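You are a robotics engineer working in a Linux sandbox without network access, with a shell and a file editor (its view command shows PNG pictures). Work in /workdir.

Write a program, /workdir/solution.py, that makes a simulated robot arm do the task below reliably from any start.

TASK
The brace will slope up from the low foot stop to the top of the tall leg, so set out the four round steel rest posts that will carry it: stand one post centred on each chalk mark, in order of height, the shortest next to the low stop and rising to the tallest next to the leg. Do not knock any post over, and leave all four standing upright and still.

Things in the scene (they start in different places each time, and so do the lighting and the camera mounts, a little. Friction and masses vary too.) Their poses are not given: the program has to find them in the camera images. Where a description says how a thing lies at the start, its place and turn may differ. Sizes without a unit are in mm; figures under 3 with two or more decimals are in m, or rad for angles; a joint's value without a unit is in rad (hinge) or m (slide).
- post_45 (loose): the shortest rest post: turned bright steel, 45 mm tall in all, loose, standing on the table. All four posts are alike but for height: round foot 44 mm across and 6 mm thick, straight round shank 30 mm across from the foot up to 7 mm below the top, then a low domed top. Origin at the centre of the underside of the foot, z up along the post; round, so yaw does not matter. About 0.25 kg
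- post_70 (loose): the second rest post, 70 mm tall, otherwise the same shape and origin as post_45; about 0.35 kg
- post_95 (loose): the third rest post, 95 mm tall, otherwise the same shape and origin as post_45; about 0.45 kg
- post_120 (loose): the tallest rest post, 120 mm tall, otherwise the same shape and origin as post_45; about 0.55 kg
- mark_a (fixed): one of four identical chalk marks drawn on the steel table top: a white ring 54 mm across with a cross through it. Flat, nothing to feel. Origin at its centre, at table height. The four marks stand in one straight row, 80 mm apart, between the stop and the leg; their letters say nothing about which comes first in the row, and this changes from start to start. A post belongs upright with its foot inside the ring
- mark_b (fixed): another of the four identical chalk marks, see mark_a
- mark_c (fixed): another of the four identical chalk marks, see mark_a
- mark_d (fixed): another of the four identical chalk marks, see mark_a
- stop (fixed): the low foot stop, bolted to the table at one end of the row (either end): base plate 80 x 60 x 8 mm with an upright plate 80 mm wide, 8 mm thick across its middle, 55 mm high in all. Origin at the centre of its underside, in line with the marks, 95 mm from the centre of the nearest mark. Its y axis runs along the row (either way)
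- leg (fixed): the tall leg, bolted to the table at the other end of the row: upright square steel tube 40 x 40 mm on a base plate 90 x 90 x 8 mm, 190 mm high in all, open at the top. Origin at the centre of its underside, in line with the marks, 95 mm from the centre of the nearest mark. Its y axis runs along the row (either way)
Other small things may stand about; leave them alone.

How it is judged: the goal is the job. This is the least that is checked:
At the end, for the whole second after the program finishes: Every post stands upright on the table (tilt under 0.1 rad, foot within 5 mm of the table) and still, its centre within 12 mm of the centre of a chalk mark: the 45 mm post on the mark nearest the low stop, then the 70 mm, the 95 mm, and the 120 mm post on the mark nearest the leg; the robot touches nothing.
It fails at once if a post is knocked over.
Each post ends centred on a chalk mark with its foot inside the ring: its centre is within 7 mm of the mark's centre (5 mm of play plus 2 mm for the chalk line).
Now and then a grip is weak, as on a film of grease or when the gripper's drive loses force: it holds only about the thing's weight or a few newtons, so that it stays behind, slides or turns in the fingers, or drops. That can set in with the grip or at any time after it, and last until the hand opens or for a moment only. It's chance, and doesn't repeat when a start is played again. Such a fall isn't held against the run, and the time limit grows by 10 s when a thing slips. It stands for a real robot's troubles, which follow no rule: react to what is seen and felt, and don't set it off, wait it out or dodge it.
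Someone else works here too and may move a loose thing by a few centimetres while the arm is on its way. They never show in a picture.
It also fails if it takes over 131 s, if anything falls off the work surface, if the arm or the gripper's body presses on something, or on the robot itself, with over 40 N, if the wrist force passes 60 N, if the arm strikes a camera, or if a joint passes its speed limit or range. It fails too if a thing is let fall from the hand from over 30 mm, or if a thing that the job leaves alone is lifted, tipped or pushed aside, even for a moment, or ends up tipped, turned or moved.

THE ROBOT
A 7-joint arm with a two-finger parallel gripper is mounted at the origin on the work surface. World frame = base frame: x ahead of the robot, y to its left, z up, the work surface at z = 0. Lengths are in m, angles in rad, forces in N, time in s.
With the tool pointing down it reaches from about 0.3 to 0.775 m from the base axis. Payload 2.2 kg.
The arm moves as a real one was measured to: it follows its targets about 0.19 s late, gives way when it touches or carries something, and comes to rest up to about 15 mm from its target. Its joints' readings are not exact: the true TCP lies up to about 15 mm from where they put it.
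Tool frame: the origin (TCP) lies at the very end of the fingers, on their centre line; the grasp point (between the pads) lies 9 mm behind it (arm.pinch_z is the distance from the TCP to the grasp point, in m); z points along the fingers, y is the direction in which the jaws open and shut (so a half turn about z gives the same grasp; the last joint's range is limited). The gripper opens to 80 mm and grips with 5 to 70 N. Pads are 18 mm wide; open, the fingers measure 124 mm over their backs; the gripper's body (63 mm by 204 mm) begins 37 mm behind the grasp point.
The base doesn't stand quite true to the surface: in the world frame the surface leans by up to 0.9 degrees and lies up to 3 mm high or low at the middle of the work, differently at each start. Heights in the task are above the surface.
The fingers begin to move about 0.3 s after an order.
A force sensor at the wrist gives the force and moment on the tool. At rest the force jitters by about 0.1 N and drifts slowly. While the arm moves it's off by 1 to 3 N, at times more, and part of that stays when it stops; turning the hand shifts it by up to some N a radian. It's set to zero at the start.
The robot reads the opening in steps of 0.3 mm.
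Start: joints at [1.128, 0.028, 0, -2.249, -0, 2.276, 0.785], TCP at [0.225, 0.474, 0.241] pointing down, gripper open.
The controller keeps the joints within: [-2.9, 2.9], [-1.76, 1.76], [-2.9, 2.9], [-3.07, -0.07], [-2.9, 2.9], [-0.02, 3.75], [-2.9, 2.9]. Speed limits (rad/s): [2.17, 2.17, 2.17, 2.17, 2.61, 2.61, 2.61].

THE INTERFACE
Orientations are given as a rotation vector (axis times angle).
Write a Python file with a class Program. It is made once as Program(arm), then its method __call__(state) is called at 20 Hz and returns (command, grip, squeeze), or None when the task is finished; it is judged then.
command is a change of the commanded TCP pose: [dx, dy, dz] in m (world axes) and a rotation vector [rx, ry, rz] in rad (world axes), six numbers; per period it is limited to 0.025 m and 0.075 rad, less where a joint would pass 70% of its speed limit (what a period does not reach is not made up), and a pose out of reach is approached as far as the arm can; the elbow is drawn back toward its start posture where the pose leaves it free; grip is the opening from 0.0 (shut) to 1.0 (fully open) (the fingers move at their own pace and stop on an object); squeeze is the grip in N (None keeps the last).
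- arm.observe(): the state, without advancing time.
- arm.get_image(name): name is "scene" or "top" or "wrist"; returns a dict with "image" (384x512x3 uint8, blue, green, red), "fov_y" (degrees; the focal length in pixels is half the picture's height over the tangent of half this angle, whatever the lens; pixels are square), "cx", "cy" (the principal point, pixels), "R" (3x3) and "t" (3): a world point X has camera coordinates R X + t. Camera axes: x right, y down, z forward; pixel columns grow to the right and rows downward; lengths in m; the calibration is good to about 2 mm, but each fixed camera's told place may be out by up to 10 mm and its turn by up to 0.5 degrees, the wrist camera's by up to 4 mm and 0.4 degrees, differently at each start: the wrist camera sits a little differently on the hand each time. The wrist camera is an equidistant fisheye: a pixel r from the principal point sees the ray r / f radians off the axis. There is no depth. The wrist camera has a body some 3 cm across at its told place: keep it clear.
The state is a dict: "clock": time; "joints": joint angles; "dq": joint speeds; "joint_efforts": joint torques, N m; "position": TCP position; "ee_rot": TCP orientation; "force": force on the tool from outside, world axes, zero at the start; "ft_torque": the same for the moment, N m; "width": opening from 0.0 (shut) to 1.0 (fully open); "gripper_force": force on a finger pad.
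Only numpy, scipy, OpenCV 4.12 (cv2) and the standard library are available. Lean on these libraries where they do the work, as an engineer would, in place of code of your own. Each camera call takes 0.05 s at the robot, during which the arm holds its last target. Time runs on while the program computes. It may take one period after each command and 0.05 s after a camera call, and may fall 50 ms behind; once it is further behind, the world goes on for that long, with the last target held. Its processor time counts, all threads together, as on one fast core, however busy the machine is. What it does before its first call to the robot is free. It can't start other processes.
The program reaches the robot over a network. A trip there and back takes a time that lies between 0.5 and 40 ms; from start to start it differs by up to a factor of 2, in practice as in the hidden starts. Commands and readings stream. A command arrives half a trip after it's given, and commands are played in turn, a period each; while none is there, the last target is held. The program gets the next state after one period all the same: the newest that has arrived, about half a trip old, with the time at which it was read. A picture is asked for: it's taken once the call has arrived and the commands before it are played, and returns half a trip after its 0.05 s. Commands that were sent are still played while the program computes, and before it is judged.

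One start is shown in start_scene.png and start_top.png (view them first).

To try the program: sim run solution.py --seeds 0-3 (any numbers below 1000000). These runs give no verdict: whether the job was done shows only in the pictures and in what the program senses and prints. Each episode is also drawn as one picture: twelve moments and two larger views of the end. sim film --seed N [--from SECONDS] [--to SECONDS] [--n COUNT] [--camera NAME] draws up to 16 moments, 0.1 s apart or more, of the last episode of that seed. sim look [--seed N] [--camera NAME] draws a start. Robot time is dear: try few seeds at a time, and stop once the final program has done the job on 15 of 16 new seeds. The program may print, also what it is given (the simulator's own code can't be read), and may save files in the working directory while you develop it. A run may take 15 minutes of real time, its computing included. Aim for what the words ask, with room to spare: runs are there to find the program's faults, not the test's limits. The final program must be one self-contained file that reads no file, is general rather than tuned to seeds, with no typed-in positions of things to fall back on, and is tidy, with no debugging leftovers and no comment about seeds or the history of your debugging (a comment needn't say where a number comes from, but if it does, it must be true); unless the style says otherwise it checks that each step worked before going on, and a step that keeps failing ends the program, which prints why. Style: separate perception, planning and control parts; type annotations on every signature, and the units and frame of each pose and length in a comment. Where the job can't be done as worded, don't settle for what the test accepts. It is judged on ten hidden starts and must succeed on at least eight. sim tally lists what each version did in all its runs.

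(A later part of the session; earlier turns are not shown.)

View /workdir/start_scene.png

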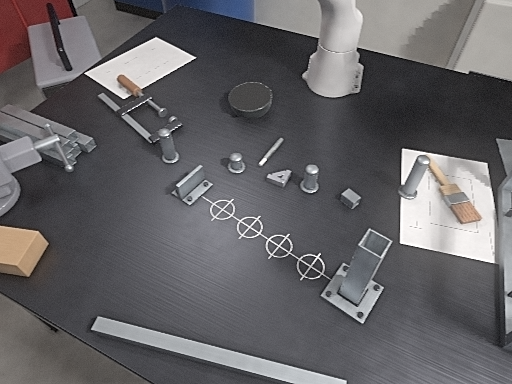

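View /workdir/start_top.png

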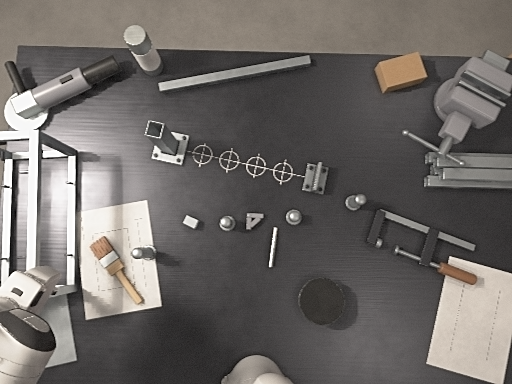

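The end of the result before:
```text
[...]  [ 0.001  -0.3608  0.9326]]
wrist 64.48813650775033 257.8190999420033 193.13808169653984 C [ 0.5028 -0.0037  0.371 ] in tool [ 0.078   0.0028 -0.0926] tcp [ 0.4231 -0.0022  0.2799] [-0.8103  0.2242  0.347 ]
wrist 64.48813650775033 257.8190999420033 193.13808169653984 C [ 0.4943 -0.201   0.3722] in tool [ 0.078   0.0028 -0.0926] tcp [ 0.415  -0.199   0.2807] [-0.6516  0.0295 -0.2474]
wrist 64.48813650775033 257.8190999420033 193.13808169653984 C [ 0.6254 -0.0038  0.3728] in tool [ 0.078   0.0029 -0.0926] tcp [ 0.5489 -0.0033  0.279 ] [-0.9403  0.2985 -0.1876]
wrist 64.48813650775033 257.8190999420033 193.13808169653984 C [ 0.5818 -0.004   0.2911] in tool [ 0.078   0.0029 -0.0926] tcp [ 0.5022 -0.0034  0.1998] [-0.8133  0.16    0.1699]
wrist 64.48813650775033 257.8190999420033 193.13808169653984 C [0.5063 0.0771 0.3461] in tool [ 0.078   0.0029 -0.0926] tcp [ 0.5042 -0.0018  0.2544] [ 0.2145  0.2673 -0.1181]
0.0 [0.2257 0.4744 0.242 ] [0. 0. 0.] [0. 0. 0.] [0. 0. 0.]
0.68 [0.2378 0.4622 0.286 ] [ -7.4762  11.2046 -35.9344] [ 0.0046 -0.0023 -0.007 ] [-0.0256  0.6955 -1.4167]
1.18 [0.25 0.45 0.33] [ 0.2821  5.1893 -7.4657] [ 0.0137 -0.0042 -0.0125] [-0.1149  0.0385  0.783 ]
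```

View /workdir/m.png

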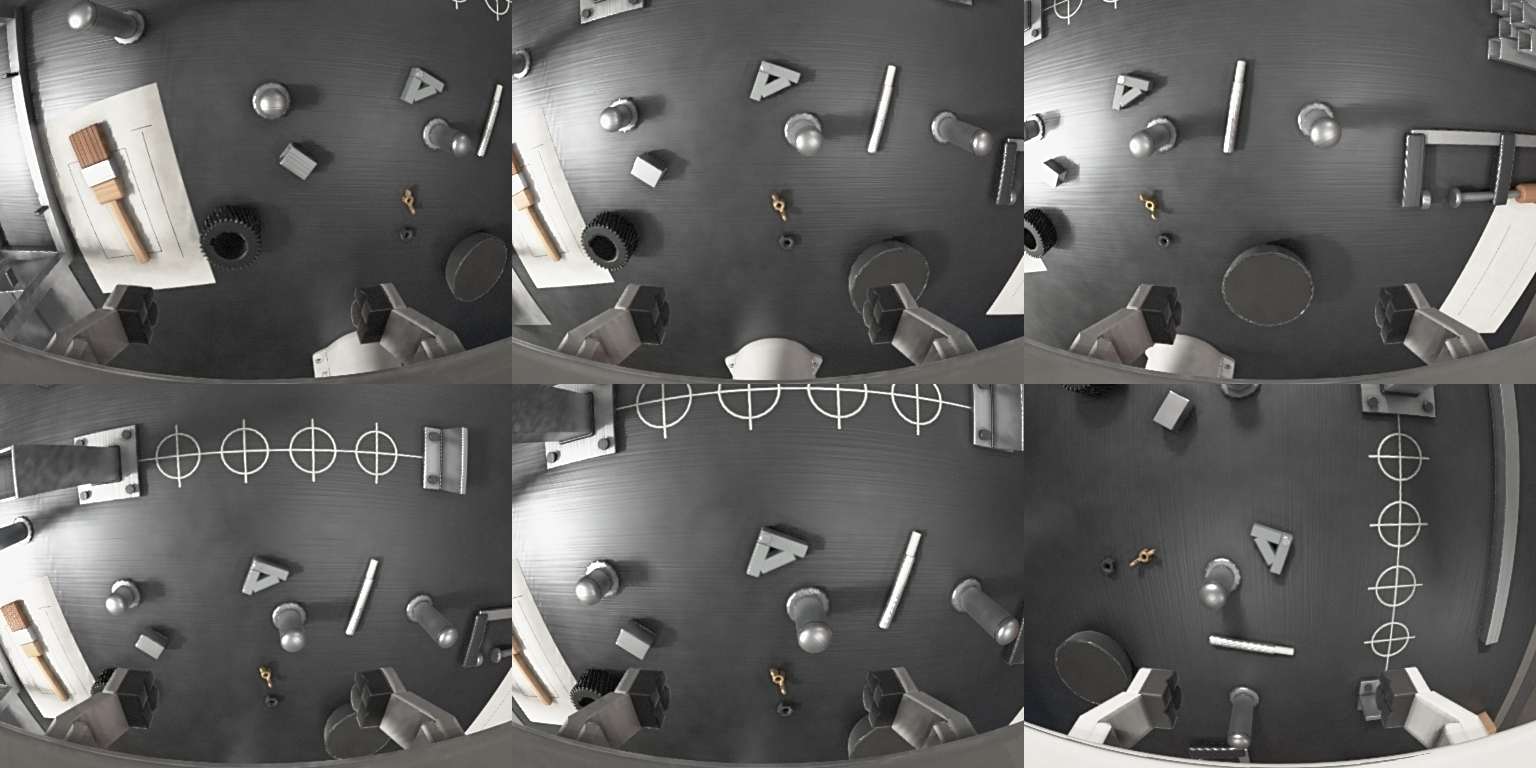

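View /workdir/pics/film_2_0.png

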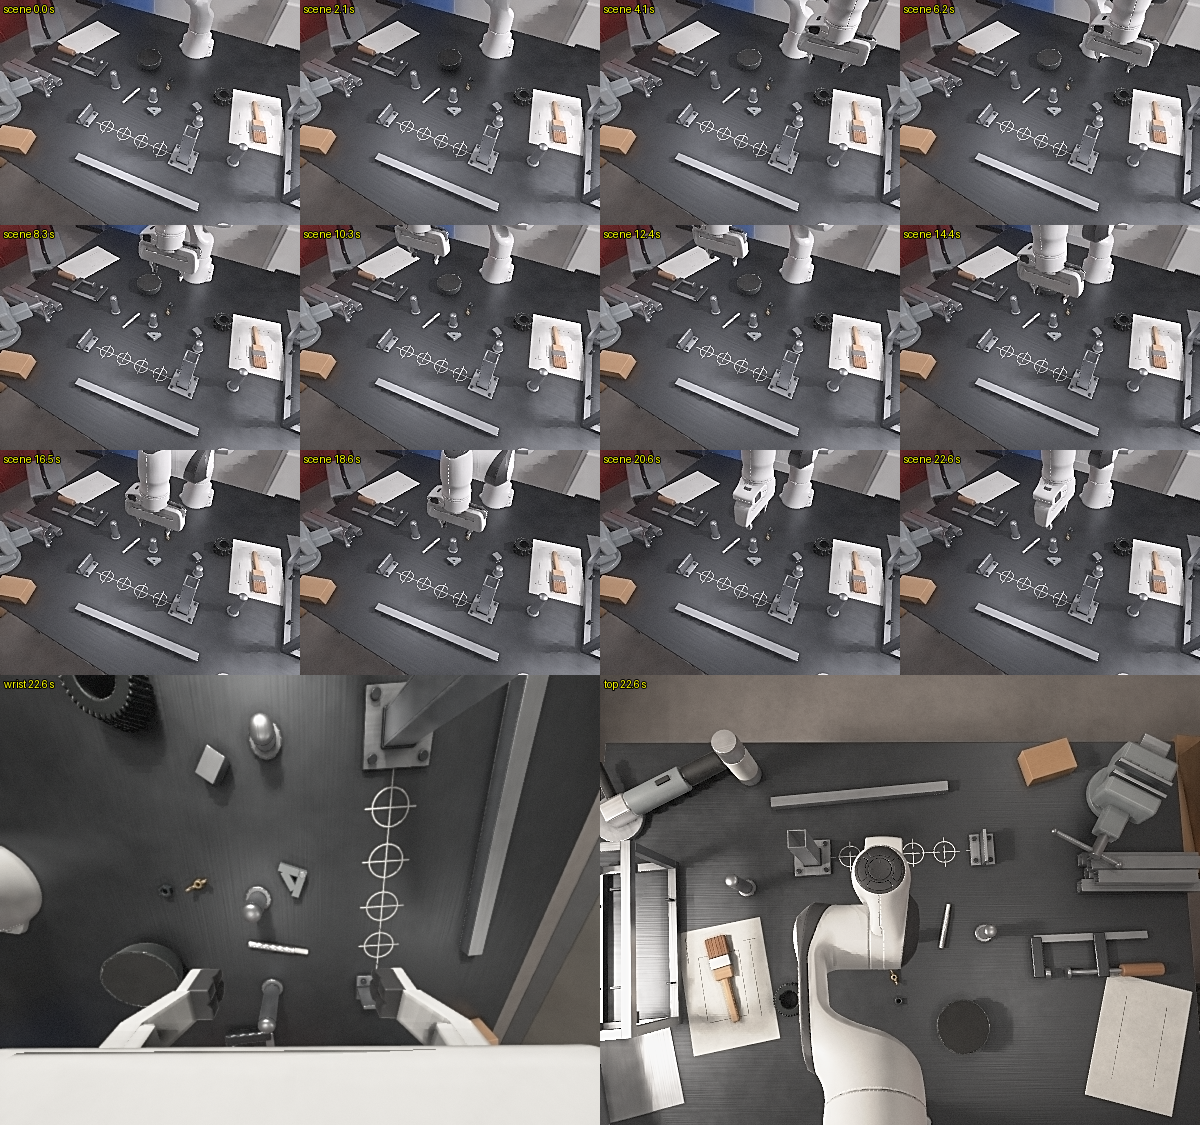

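```bash
cd /workdir; cat > snap.py <<'E'
import numpy as np, pickle, time, os
class Program:
    def __init__(s, arm):
        sh=[(n,arm.get_image(n),arm.observe()) for n in ('scene','top','wrist')]
        f=f'data/s_{time.time():.0f}_{os.getpid()}.pkl'; print(f)
        pickle.dump((sh,[]),open(f,'wb'))
    def __call__(s,st): return None
E
sim run snap.py --seeds 2-17 | grep -E "^seed.*ran|data/" | paste - - | awk '{gsub(":","",$2); print "mv "$NF" data/f"$2".pkl"}' | sh; cp data/c_*1314.pkl data/f0.pkl; cp data/c_*1315.pkl data/f1.pkl; ls data
python3 -c "
import pickle,cv2,numpy as np
S=[pickle.load(open(f'data/f{i}.pkl','rb'))[0] for i in range(18)]
cv2.imwrite('m.png',np.vstack([np.hstack([S[6+r*3+c][1][1]['image'][90:330] for c in range(3)]) for r in range(4)]))
cv2.imwrite('m2.png',np.vstack([np.hstack([S[6+r*3+c][0][1]['image'][60:340] for c in range(3)]) for r in range(4)]))
a=[cv2.resize(S[k][17][1]['image'],None,fx=2,fy=2,interpolation=cv2.INTER_CUBIC) for k in (0,1)]
b=[np.hstack([S[r*3+c][2][1]['image'][264:] for c in range(4)]) for r in range(3)]
cv2.imwrite('m3.png',np.vstack([np.hstack(a)]+b))
"
```

View /workdir/m.png

View /workdir/m2.png

View /workdir/m3.png

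```text
c_1799221177_1314.pkl
c_1799221177_1315.pkl
f0.pkl
f1.pkl
f10.pkl
f11.pkl
f12.pkl
f13.pkl
f14.pkl
f15.pkl
f16.pkl
f17.pkl
f2.pkl
f3.pkl
f4.pkl
f5.pkl
f6.pkl
f7.pkl
f8.pkl
f9.pkl
```

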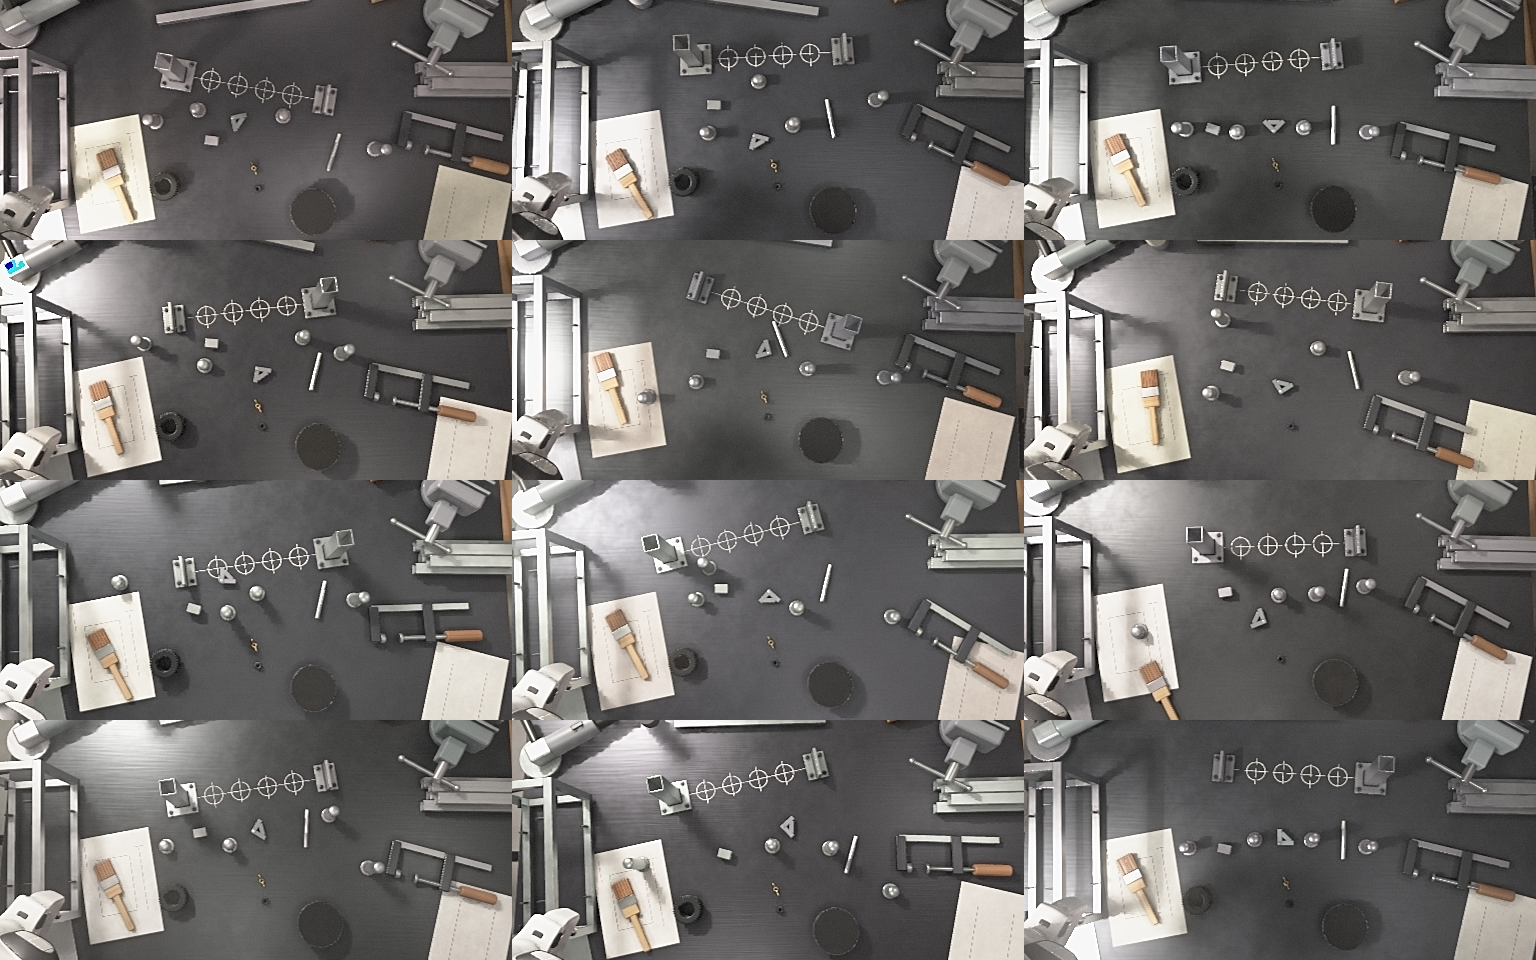

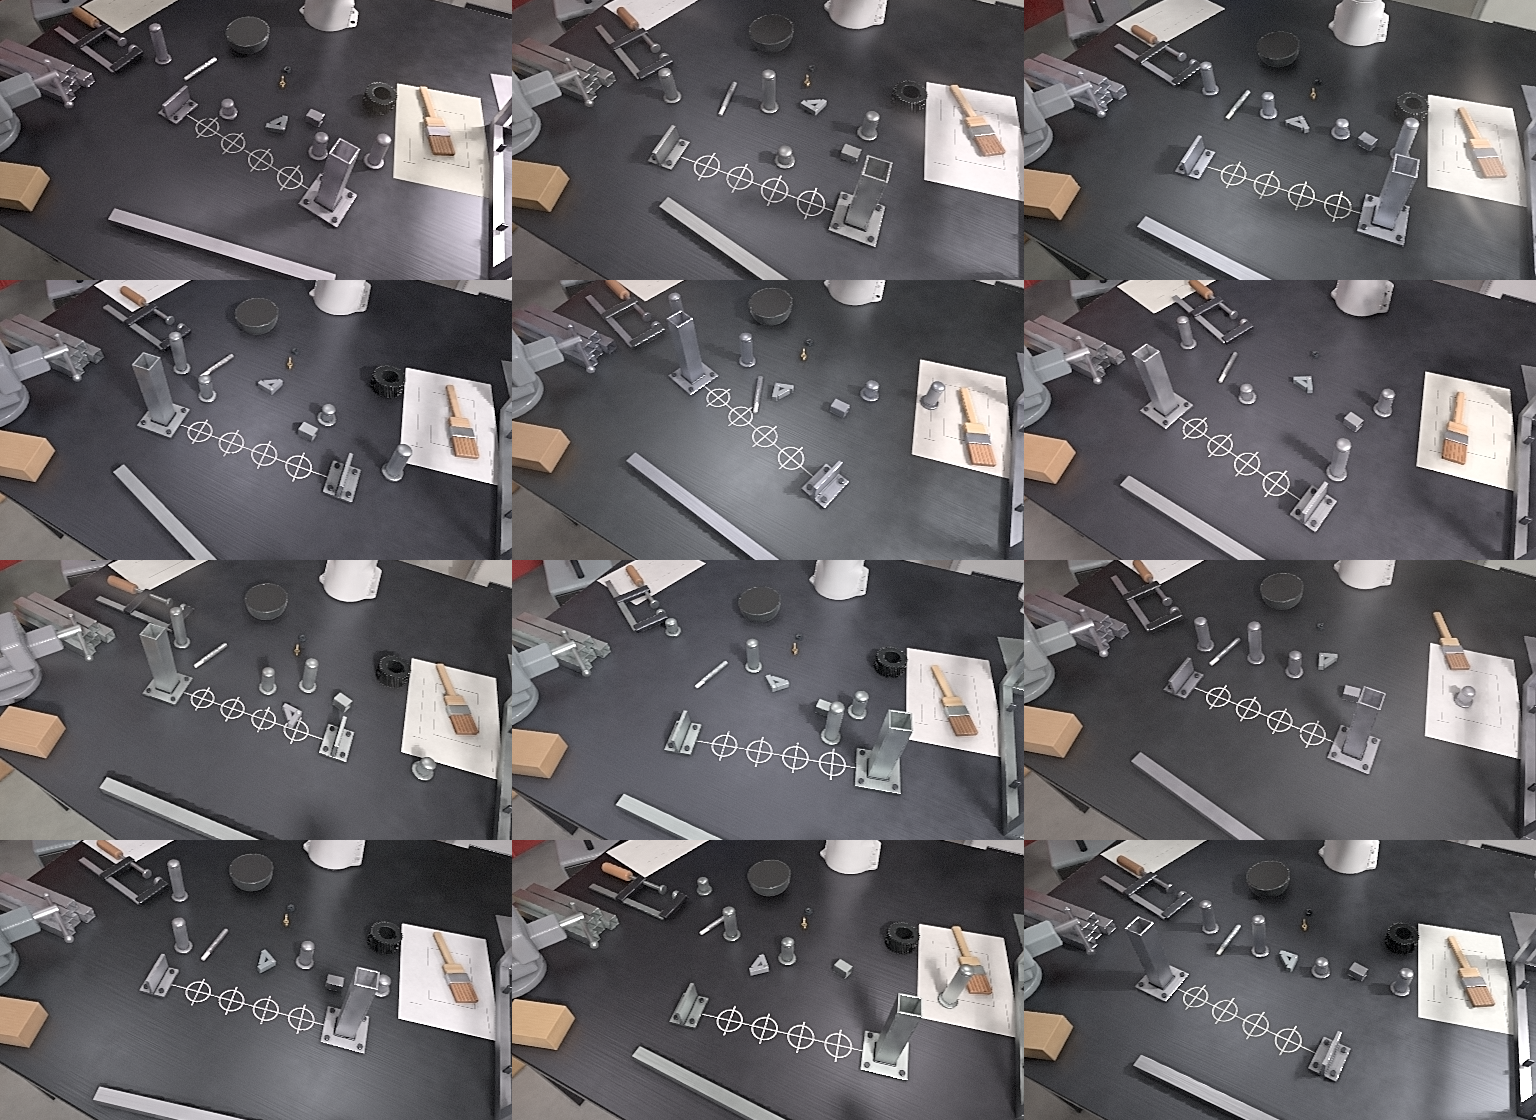

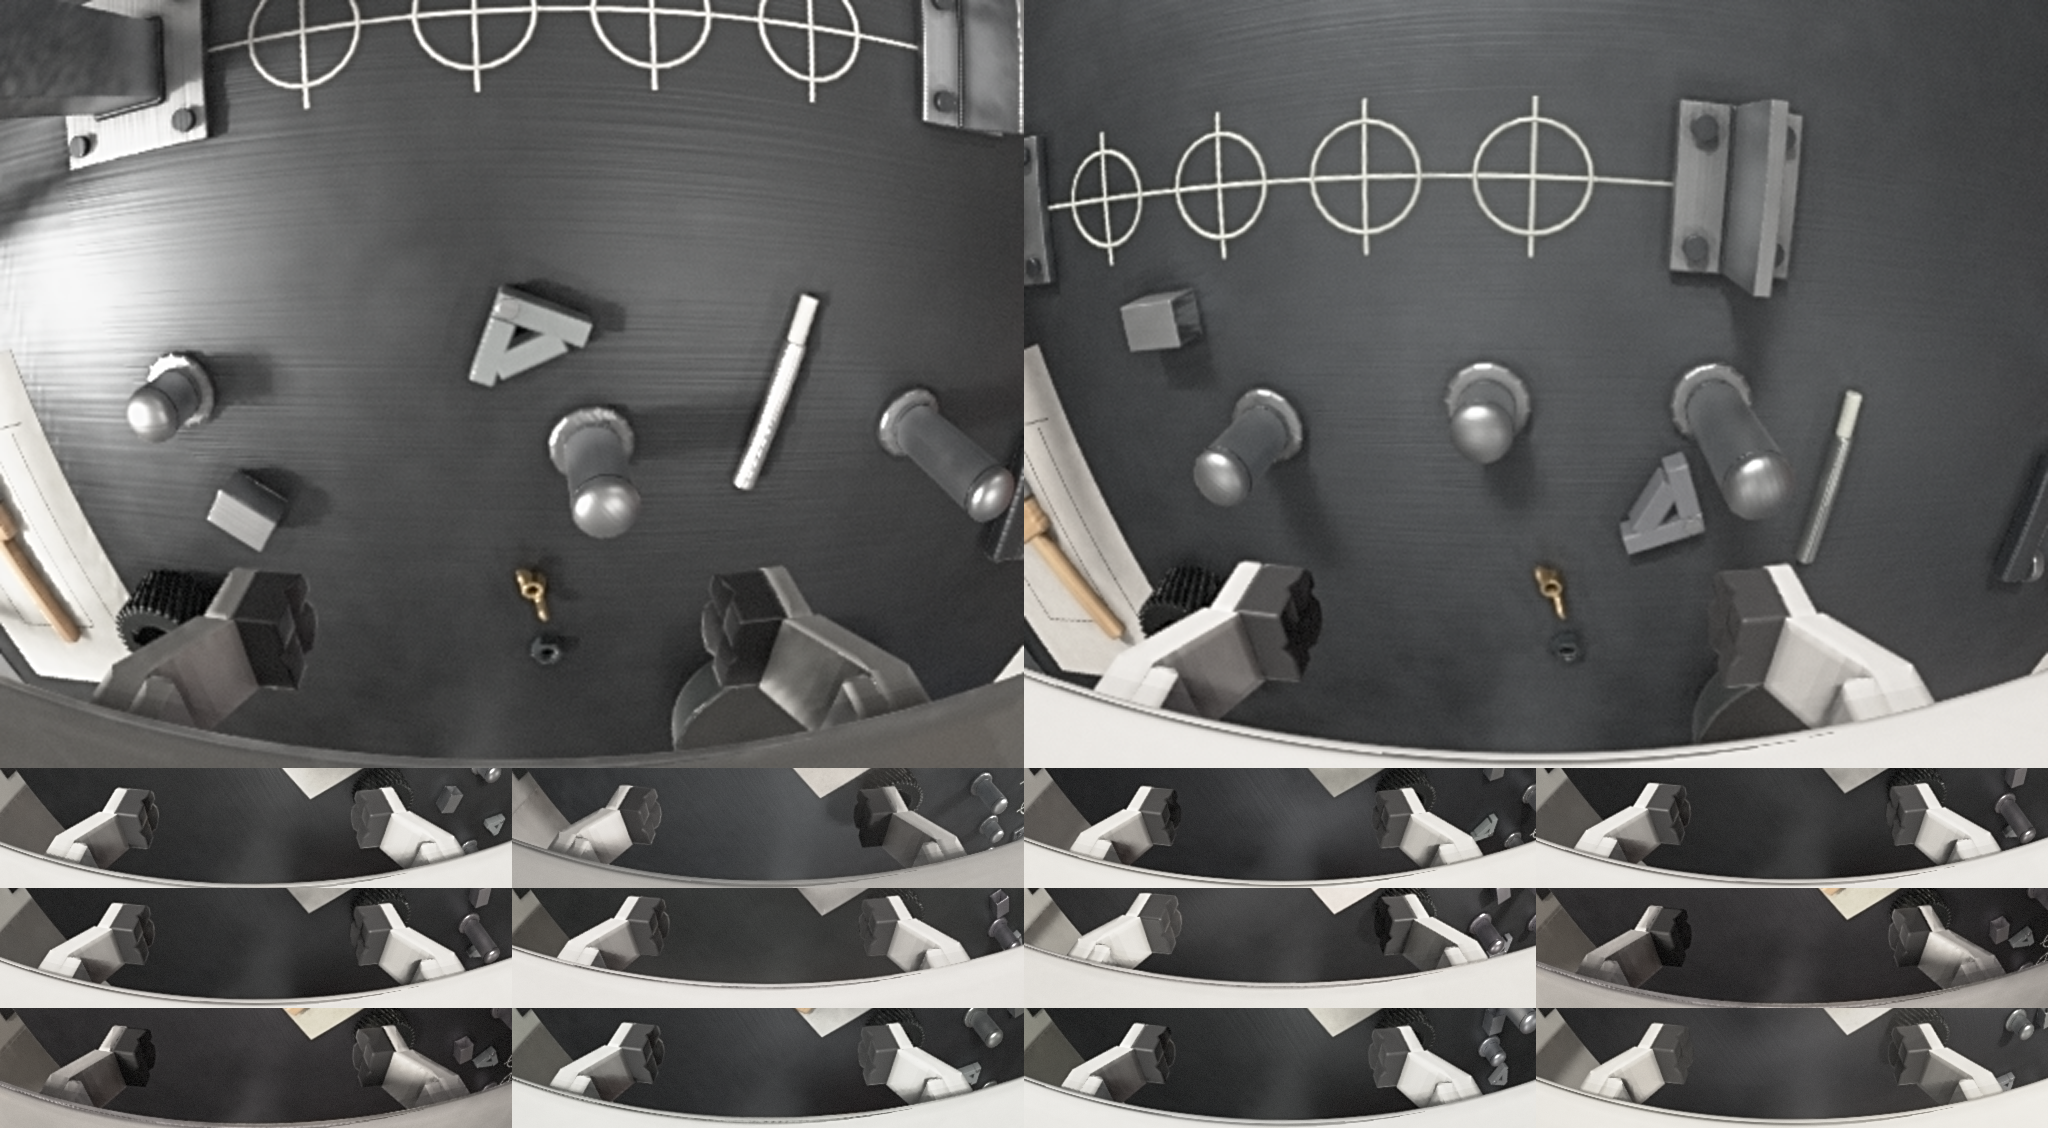

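```bash
cd /workdir; cat > p1.py <<'E'
"""Stand four rest posts on their chalk marks, shortest at the stop and tallest at the leg.

Units are metres, radians, newtons and seconds. "World" is the base frame as the joint readings
and the wrist camera report it; "tool" has its origin at the TCP, z along the fingers, y along the
jaws' travel and the wrist camera on its +x side. A yaw is the world heading of the tool's x axis.
"""
from __future__ import annotations

from dataclasses import dataclass, field
from itertools import permutations
from typing import Any, Callable, Generator, Optional, Sequence

import cv2
import numpy as np
from scipy import ndimage
from scipy.optimize import differential_evolution, linear_sum_assignment
from scipy.spatial.transform import Rotation

cv2.setNumThreads(1)

Array = np.ndarray
State = dict[str, Any]

# Sizes of the things, m.
HEIGHTS = (0.045, 0.070, 0.095, 0.120)  # a post's index is also that of its mark, counted from the stop
FOOT_R, FOOT_H, SHANK_R, DOME_H = 0.022, 0.006, 0.015, 0.007
RING_R, PITCH, END_GAP = 0.027, 0.080, 0.095
LEG_H, LEG_HALF, LEG_PLATE_HALF, PLATE_H = 0.190, 0.020, 0.045, 0.008
STOP_H, STOP_HALF_WIDTH, STOP_HALF_LENGTH, STOP_HALF_THICK = 0.055, 0.040, 0.030, 0.004
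MAX_OPENING = 0.080
UP = np.array([0.0, 0.0, 1.0])


def unit(v: Array) -> Array:
    """Vectors along the last axis, scaled to length one."""
    return v / (np.sqrt((v * v).sum(-1, keepdims=True)) + 1e-12)


def heading(angle: Array | float) -> Array:
    """Horizontal unit vectors (..., 3) at the given world headings, rad."""
    return np.stack([np.cos(angle), np.sin(angle), np.zeros_like(angle)], -1)


def grid(centre: Array, reach: Sequence[float], step: float) -> Array:
    """Horizontal lattice (rows, columns, 3) about a world point; reach in x and y and step in m."""
    x, y = (np.arange(-round(r / step), round(r / step) + 1) * step for r in reach)
    return centre + np.stack(np.meshgrid(x, y, [0.0], indexing="ij"), -1)[:, :, 0]


def maximise(score: Callable[[Array], Array], start: Array, reach: Sequence[float],
             rounds: int = 20) -> tuple[Array, float]:
    """Best parameters within start +- reach, and their score; score maps (n, k) to (n,)."""
    result = differential_evolution(
        lambda p: -score(p.T), list(zip(start - reach, start + reach)), x0=start, popsize=12,
        maxiter=rounds, tol=0, mutation=(0.4, 0.8), recombination=0.9, polish=False,
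        vectorized=True, updating="deferred", rng=0)
    return result.x, -float(result.fun)


# ---------------------------------------------------------------------------------------------
# Perception
# ---------------------------------------------------------------------------------------------

@dataclass
class Post:
    """A post's pose in the world."""
    foot: Array  # centre of the foot's underside, m
    axis: Array = field(default_factory=UP.copy)  # unit vector from foot to top
    score: float = 0.0  # how well its outline matched the picture, at most 1


@dataclass
class Row:
    """The row of marks in the world."""
    centre: Array  # midway between the middle marks, on the table, m
    angle: float  # heading from the stop to the leg, rad

    def at(self, along: Array | float, across: Array | float = 0.0, up: Array | float = 0.0) -> Array:
        """World points (..., 3) from offsets to the row's centre, m."""
        offsets = np.stack(np.broadcast_arrays(along, across, up), -1)
        return self.centre + offsets @ Rotation.from_euler("z", self.angle).as_matrix().T

    def mark(self, index: int) -> Array:
        """World centre of a mark, m."""
        return self.at((index - 1.5) * PITCH)


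END = 1.5 * PITCH + END_GAP  # from the row's centre to the stop or the leg, m


class View:
    """One picture with its camera model and the edge and chalk responses computed from it."""

    def __init__(self, shot: dict[str, Any], hand: Optional[State] = None) -> None:
        """hand is the arm's state for a wrist (fisheye) picture and None for a fixed camera."""
        self.gray = cv2.cvtColor(shot["image"], cv2.COLOR_BGR2GRAY).astype(np.float32)
        self.fisheye = hand is not None
        self.focal = self.gray.shape[0] / 2 / np.tan(np.radians(shot["fov_y"]) / 2)  # pixels
        self.principal = np.array([shot["cx"], shot["cy"]], np.float32)
        self.rotation = np.asarray(shot["R"], float)  # world to camera
        self.origin = -self.rotation.T @ np.asarray(shot["t"], float)  # camera centre, world, m
        self.free = np.ones_like(self.gray) if hand is None else self._not_hand(hand)

        smooth = cv2.GaussianBlur(self.gray, (0, 0), 0.8 if self.fisheye else 0.6)
        gx, gy = (cv2.Scharr(smooth, cv2.CV_32F, dx, 1 - dx, scale=1 / 32) for dx in (1, 0))
        energy = gx * gx + gy * gy
        self.contrast = np.sqrt(energy)  # gray levels per pixel
        norm = self.free / (cv2.dilate(energy, np.ones((3, 3), np.uint8)) + 3.0 ** 2)
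        # Edge direction as a doubled angle, so that light-on-dark and dark-on-light count alike.
        self.edges = np.dstack([(gy * gy - gx * gx) * norm, -2 * gx * gy * norm])
        self.wide_edges = cv2.GaussianBlur(self.edges, (0, 0), 1.5 if self.fisheye else 0.6)

        size = 11 if self.fisheye else 5
        ridge = cv2.morphologyEx(smooth, cv2.MORPH_TOPHAT, np.ones((size, size), np.uint8))
        chalk = self.free * ridge / (cv2.dilate(ridge, np.ones((size, size), np.uint8)) + 20.0)
        self.chalk = chalk - cv2.blur(chalk, (2 * size + 1, 2 * size + 1))

    def project(self, points: Array) -> Array:
        """Pixels (..., 2) of world points (..., 3), m."""
        local = ((points - self.origin).reshape(-1, 3) @ self.rotation.T).astype(np.float32)
        if self.fisheye:
            off_axis = np.hypot(local[:, 0], local[:, 1]) + 1e-9
            scale = np.arctan2(off_axis, local[:, 2]) / off_axis
        else:
            scale = 1 / np.maximum(local[:, 2], 1e-3)
        pixels = local[:, :2] * (scale * np.float32(self.focal))[:, None] + self.principal
        return pixels.reshape(*points.shape[:-1], 2)

    def sample(self, layer: Array, points: Array) -> Array:
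        """Values of a picture-sized layer at world points (n, m, 3), m; zero outside the picture."""
        return cv2.remap(layer, self.project(points), None, cv2.INTER_LINEAR)

    def edge_match(self, points: Array, tangents: Array, wide: bool = False) -> Array:
        """Agreement (n, m), -1 to 1, of the picture's edges with world curve points (m) and tangents."""
        pixels = self.project(points)
        du, dv = np.moveaxis(self.project(points + 1e-3 * tangents) - pixels, -1, 0)
        seen = cv2.remap(self.wide_edges if wide else self.edges, pixels, None, cv2.INTER_LINEAR)
        return (seen[..., 0] * (du * du - dv * dv) + seen[..., 1] * 2 * du * dv) / (du * du + dv * dv + 1e-12)

    def _not_hand(self, hand: State) -> Array:
        """Layer that is 0 where the fingers or the gripper's body fill the picture, else 1."""
        tool = Rotation.from_rotvec(hand["ee_rot"])
        half = hand["width"] * MAX_OPENING / 2
        free = np.ones_like(self.gray)
        for side in (-1, 1):  # finger corners, tool frame, m
            corners = [(x, side * (half + y), z) for x in (-0.011, 0.011)
                       for y, z in ((0, 0.001), (0.010, 0.001), (0.026, -0.045), (0, -0.045))]
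            pixels = self.project(hand["position"] + tool.apply(corners))
            cv2.fillConvexPoly(free, cv2.convexHull(pixels.astype(np.int32)), 0)
        sweep = np.linspace(-0.2, 0.2, 41)  # the body's near edge and a line behind it, tool frame, m
        rim = [(0.018, y, -0.048) for y in sweep] + [(0.018, y, -0.085) for y in sweep[::-1]]
        cv2.fillPoly(free, [self.project(hand["position"] + tool.apply(rim)).astype(np.int32)], 0)
        return free


def post_outline(feet: Array, axis: Array, height: float, eye: Array, count: int) -> tuple[Array, Array, Array]:
    """Points (n, m, 3), tangents and weights of the outlines of n posts seen from eye; world, m."""
    axis = np.broadcast_to(axis, feet.shape)
    eye_up = ((eye - feet) * axis).sum(-1, keepdims=True)
    sideways = eye - feet - eye_up * axis
    eye_out = np.linalg.norm(sideways, axis=-1, keepdims=True) + 1e-6
    towards = sideways / eye_out
    frame = np.stack([towards, np.cross(axis, towards), axis], 1)  # post frame: x towards the eye
    shoulder = height - DOME_H
    turn = (np.arange(2 * count) + 0.5) * np.pi / count
    cos, sin = np.cos(turn), np.sin(turn)
    zeros = np.zeros_like(eye_out)

    def curve(*parts: Array | float) -> Array:
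        return np.stack(np.broadcast_arrays(zeros, *parts)[1:], -1)

    # The foot's outline is its upper rim on the far side and its lower rim on the near side.
    rim = curve(FOOT_R * cos, FOOT_R * sin, np.where(cos * eye_out > FOOT_R, 0.0, FOOT_H),
                -sin, cos, 0.0, 1.0)
    sight_x, sight_y = eye_out - rim[..., 0], -rim[..., 1]
    nearest = -(rim[..., 0] * sight_x + rim[..., 1] * sight_y) / (sight_x ** 2 + sight_y ** 2)
    nearest = np.clip(nearest, 0, shoulder / np.maximum(eye_up, shoulder))
    rim[..., 6] = np.hypot(rim[..., 0] + nearest * sight_x, rim[..., 1] + nearest * sight_y) > SHANK_R

    # The dome's outline is that of a flattened ball on the far side and the shoulder on the near side.
    out, up = -SHANK_R * (eye_up - shoulder), DOME_H * eye_out
    out, up = SHANK_R * out / np.hypot(out, up), DOME_H * up / np.hypot(out, up)
    far = cos < 0
    out, up = np.where(far, out, -SHANK_R), np.where(far, up, 0.0)
    dome = curve(-out * cos, SHANK_R * sin, shoulder - up * cos, out * sin, SHANK_R * cos, up * sin,
                 np.where(far, 1.0, 0.4))

    graze = np.minimum(SHANK_R / eye_out, 1.0)
    levels = np.linspace(FOOT_H, shoulder, count // 2 + 2)[1:-1]
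    length_seen = np.clip((eye_out - SHANK_R) / np.abs(eye_up) * shoulder / SHANK_R, 0, 1.5)
    sides = [curve(SHANK_R * graze, side * SHANK_R * np.sqrt(1 - graze ** 2), levels, 0.0, 0.0, 1.0, length_seen)
             for side in (-1, 1)]
    parts = np.concatenate([rim, dome, *sides], 1)
    return feet[:, None] + parts[..., :3] @ frame, unit(parts[..., 3:6]) @ frame, parts[..., 6]


def post_score(view: View, feet: Array, height: float, axis: Array = UP, wide: bool = False) -> Array:
    """How well posts with feet (n, 3) (world, m) match a picture; 0 for chance, at most 1."""
    points, tangents, weights = post_outline(feet, axis, height, view.origin, 8 if wide else 24)
    return (view.edge_match(points, tangents, wide) * weights).sum(1) / weights.sum(1)


def mark_outline(count: int) -> Array:
    """Points on the ring and the cross of a mark as (along, across) the row, m."""
    arm = np.linspace(-1.3, 1.3, count // 3) * RING_R
    ring = RING_R * heading(np.arange(count) * 2 * np.pi / count)[:, :2]
    return np.vstack([ring, np.c_[arm, 0 * arm], np.c_[0 * arm, arm]])


def chalk_score(view: View, poses: Array, outline: Array) -> Array:
    """Mean chalk response on an outline (m, 2) laid at poses (n, 4): world x, y, z (m), heading (rad)."""
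    along, across = heading(poses[:, 3:]), heading(poses[:, 3:] + np.pi / 2)
    points = poses[:, None, :3] + outline[:, :1] * along + outline[:, 1:] * across
    return view.sample(view.chalk, points).mean(1)


def row_outline(count: int) -> Array:
    """Points on all four marks as (along, across) from the row's centre, m."""
    return np.vstack([mark_outline(count) + [(i - 1.5) * PITCH, 0] for i in range(4)])


WORK_CENTRE, WORK_REACH = np.array([0.53, 0.0, 0.0]), (0.26, 0.50)  # the searched area, world, m


def find_row(view: View) -> tuple[Row, float]:
    """Search a picture for the four marks; which way the row points is left open."""
    step = 0.002
    cells = grid(WORK_CENTRE, (WORK_REACH[0] + 0.1, WORK_REACH[1]), step)
    plan = view.sample(view.chalk, cells)
    stencil = np.zeros((41, 41), np.float32)
    cv2.circle(stencil, (20 * 16, 20 * 16), round(RING_R / step * 16), 1.0, 1, shift=4)
    rings = cv2.filter2D(plan, -1, stencil / stencil.sum())
    peaks = (rings == ndimage.maximum_filter(rings, 15))
    centres = cells[peaks][np.argsort(-rings[peaks])[:12]]
    poses = np.array([[*(centre - (i - 1.5) * PITCH * heading(angle)), angle] for centre in centres
                      for i in range(4) for angle in np.arange(0, np.pi, 0.02)])
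    outline = row_outline(18)
    best = poses[np.argmax(chalk_score(view, poses, outline))]
    return fit_row(view, Row(best[:3], best[3]), (0.005, 0.005, 1e-4, 0.04))


def fit_row(view: View, row: Row, reach: Sequence[float]) -> tuple[Row, float]:
    """Refine a row within reach: world x, y, z (m) and heading (rad)."""
    outline = row_outline(36)
    pose, score = maximise(lambda p: chalk_score(view, p, outline), np.r_[row.centre, row.angle], reach, 30)
    return Row(pose[:3], pose[3]), score


def ends_score(view: View, row: Row) -> float:
    """How well a picture shows the stop at the start of the row and the leg at its end."""
    boxes = ((END, LEG_PLATE_HALF, LEG_PLATE_HALF, PLATE_H), (END, LEG_HALF, LEG_HALF, LEG_H),
             (-END, STOP_HALF_LENGTH, STOP_HALF_WIDTH, PLATE_H), (-END, STOP_HALF_THICK, STOP_HALF_WIDTH, STOP_H))
    share = np.linspace(0.1, 0.9, 8)[:, None, None]
    points, tangents = [], []
    for middle, along, across, top in boxes:
        corners = row.at(middle + along * np.array([1, 1, -1, -1]), across * np.array([1, -1, -1, 1]), top)
        sides = np.roll(corners, -1, 0) - corners
        points.append((corners + share * sides).reshape(-1, 3))
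        tangents.append(np.tile(unit(sides), (len(share), 1)))
    shifts = grid(np.zeros(3), (0.004, 0.004), 0.002).reshape(-1, 1, 3)
    return float(sum(view.edge_match(p + shifts, t, wide=True).mean(1).max() for p, t in zip(points, tangents)))
E
cat > t1.py <<'E'
from p1 import *
import pickle,time
np.set_printoptions(precision=4,suppress=True,linewidth=160)
def draw(v,img,post,h,s=1,col=(0,0,255)):
    P,T,W=post_outline(post[None],UP,h,v.origin,24)
    for p,w in zip(v.project(P)[0],W[0]):
        if w>0: cv2.circle(img,tuple(np.round((p+.5)*s-.5).astype(int).tolist()),1,col,-1)
if __name__=='__main__':
  for k in range(18):
    sh=pickle.load(open(f'data/f{k}.pkl','rb'))[0]
    t=time.time(); o=[]
    for n,im,st in sh[:2]+sh[14:15]:
        v=View(im,st if n=='wrist' else None); r,s=find_row(v)
        o.append((r.centre,round(r.angle,3),round(s,2),round(ends_score(v,r)-ends_score(v,Row(r.centre,r.angle+np.pi)),2)))
    print(k,*[str(x) for y in o for x in y],round(time.time()-t,2))
  out=[]
  for k in (0,1):
    sh=pickle.load(open(f'data/f{k}.pkl','rb'))[0]
    n,im,st=sh[17]; v=View(im,st)
    img=cv2.resize(im['image'],None,fx=4,fy=4,interpolation=cv2.INTER_CUBIC)
    cells=grid(np.array([.5,0,0]),(.12,.3),.003).reshape(-1,3)
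    t=time.time();S=np.array([post_score(v,cells,h,wide=True) for h in HEIGHTS]);print(time.time()-t,len(cells))
    for j in range(6):
        i,c=np.unravel_index(S.argmax(),S.shape); 
        t=time.time();p,s=maximise(lambda p:post_score(v,p,HEIGHTS[i]),cells[c],(.01,.01,.012))
        print(i,S[:,np.linalg.norm(cells-cells[c],axis=1)<.01].max(1),p,s,time.time()-t); draw(v,img,p,HEIGHTS[i],4)
        S[:,np.linalg.norm(cells-cells[c],axis=1)<.04]=0
    img[cv2.resize(v.free,None,fx=4,fy=4)<.5,0]=200
    out.append(img[600:1400])
  cv2.imwrite('m.png',np.vstack(out))
E
OMP_NUM_THREADS=1 python3 t1.py
```

View /workdir/m.png

```text
0 [ 0.636  -0.0203  0.0001] 1.62 0.44 1.22 [ 0.6548 -0.0157 -0.    ] 1.61 0.4 1.32 [ 0.6508 -0.031   0.0001] 1.623 0.32 0.37 0.55
1 [ 0.5771  0.125  -0.0001] 1.549 0.44 1.06 [0.5622 0.1377 0.    ] 1.546 0.38 1.3 [0.5724 0.1125 0.    ] 1.549 0.52 0.63 0.52
2 [ 0.5846 -0.0422 -0.0001] 1.456 0.34 1.03 [ 0.5943 -0.0508  0.0001] 1.444 0.41 1.15 0.33
3 [ 0.6266 -0.0236 -0.    ] 1.608 0.46 -1.3 [ 0.6253 -0.0325 -0.    ] 1.605 0.38 -1.09 0.33
4 [ 0.6514 -0.1045  0.0001] 1.41 0.43 -1.08 [ 0.6514 -0.101  -0.    ] 1.401 0.41 -1.07 0.32
5 [0.6481 0.0169 0.    ] 1.611 0.49 -1.36 [ 0.6454  0.02   -0.    ] 1.592 0.41 -1.12 0.32
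6 [0.5718 0.0023 0.0001] 1.409 0.42 1.2 [ 0.5663 -0.0001 -0.    ] 1.408 0.37 1.06 0.33
7 [ 0.6471  0.0176 -0.0001] 1.658 0.47 1.32 [0.6552 0.0132 0.    ] 1.657 0.39 1.28 0.31
8 [ 0.643   0.047  -0.0001] 1.679 0.44 1.49 [0.6351 0.0437 0.0001] 1.683 0.41 1.33 0.32
9 [ 0.6138  0.0247 -0.0001] 1.67 0.45 -1.22 [ 0.6277  0.0231 -0.0001] 1.666 0.41 -1.07 0.33
10 [ 0.5928 -0.0103 -0.0001] 1.297 0.44 -1.19 [ 0.5916 -0.0167 -0.0001] 1.292 0.41 -0.98 0.34
11 [ 0.6546 -0.0462 -0.0001] 1.436 0.47 -1.29 [ 0.647  -0.0414 -0.    ] 1.438 0.4 -1.14 0.34
12 [ 0.5802 -0.0162 -0.0001] 1.714 0.45 -1.45 [ 0.5775 -0.0115  0.    ] 1.72 0.41 -1.01 0.35
13 [ 0.6429  0.0812 -0.    ] 1.814 0.47 1.47 [0.6565 0.0859 0.    ] 1.812 0.39 1.26 0.37
14 [ 0.6074 -0.008  -0.0001] 1.632 0.48 1.13 [ 0.6063 -0.0057 -0.    ] 1.634 0.4 1.22 0.36
15 [ 0.6068  0.0224 -0.0001] 1.746 0.43 1.36 [0.6067 0.0241 0.    ] 1.74 0.4 1.39 0.33
16 [ 0.6599  0.086  -0.0001] 1.769 0.46 1.35 [0.6492 0.0698 0.    ] 1.772 0.42 1.24 0.32
17 [ 0.6595 -0.0323 -0.0001] 1.527 0.45 -1.24 [ 0.6434 -0.0246 -0.    ] 1.515 0.41 -1.25 0.34
0.5131716728210449 16281
2 [0.2178 0.2437 0.3596 0.2415] [ 0.4442 -0.2513  0.0017] 0.5285304830423697 0.027242660522460938
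1 [0.1956 0.2995 0.1809 0.1645] [ 0.4313 -0.049   0.0015] 0.4864280976793397 0.024060487747192383
0 [0.2725 0.1744 0.1606 0.1506] [0.4621 0.178  0.0046] 0.44592639546714385 0.02623915672302246
0 [0.1909 0.1315 0.1395 0.1307] [0.6072 0.188  0.011 ] 0.30797146385962015 0.025990009307861328
0 [0.1869 0.1212 0.1005 0.0871] [ 0.6117  0.2761 -0.0113] 0.3382483461526025 0.025730371475219727
1 [0.1097 0.1591 0.0621 0.0266] [ 0.4259 -0.2791  0.0035] 0.3623036216044001 0.0252530574798584
0.5128011703491211 16281
1 [0.1784 0.3083 0.1828 0.1675] [ 0.4347  0.15   -0.0065] 0.5117294209067591 0.025580167770385742
0 [0.2883 0.1506 0.1443 0.1303] [ 0.4522  0.0198 -0.0048] 0.46541437969906646 0.02493762969970703
2 [0.2044 0.1974 0.2852 0.2408] [ 0.4599 -0.0964 -0.0012] 0.4126436028887066 0.023455142974853516
3 [0.1076 0.123  0.1566 0.242 ] [ 0.5752 -0.0034  0.0102] 0.6342285956733491 0.02334427833557129
0 [0.2336 0.1319 0.0974 0.0567] [ 0.4223 -0.1187  0.0013] 0.32833540664631233 0.024349451065063477
0 [0.163  0.1244 0.1153 0.097 ] [0.5067 0.1926 0.0083] 0.23125189554290648 0.02518320083618164
```

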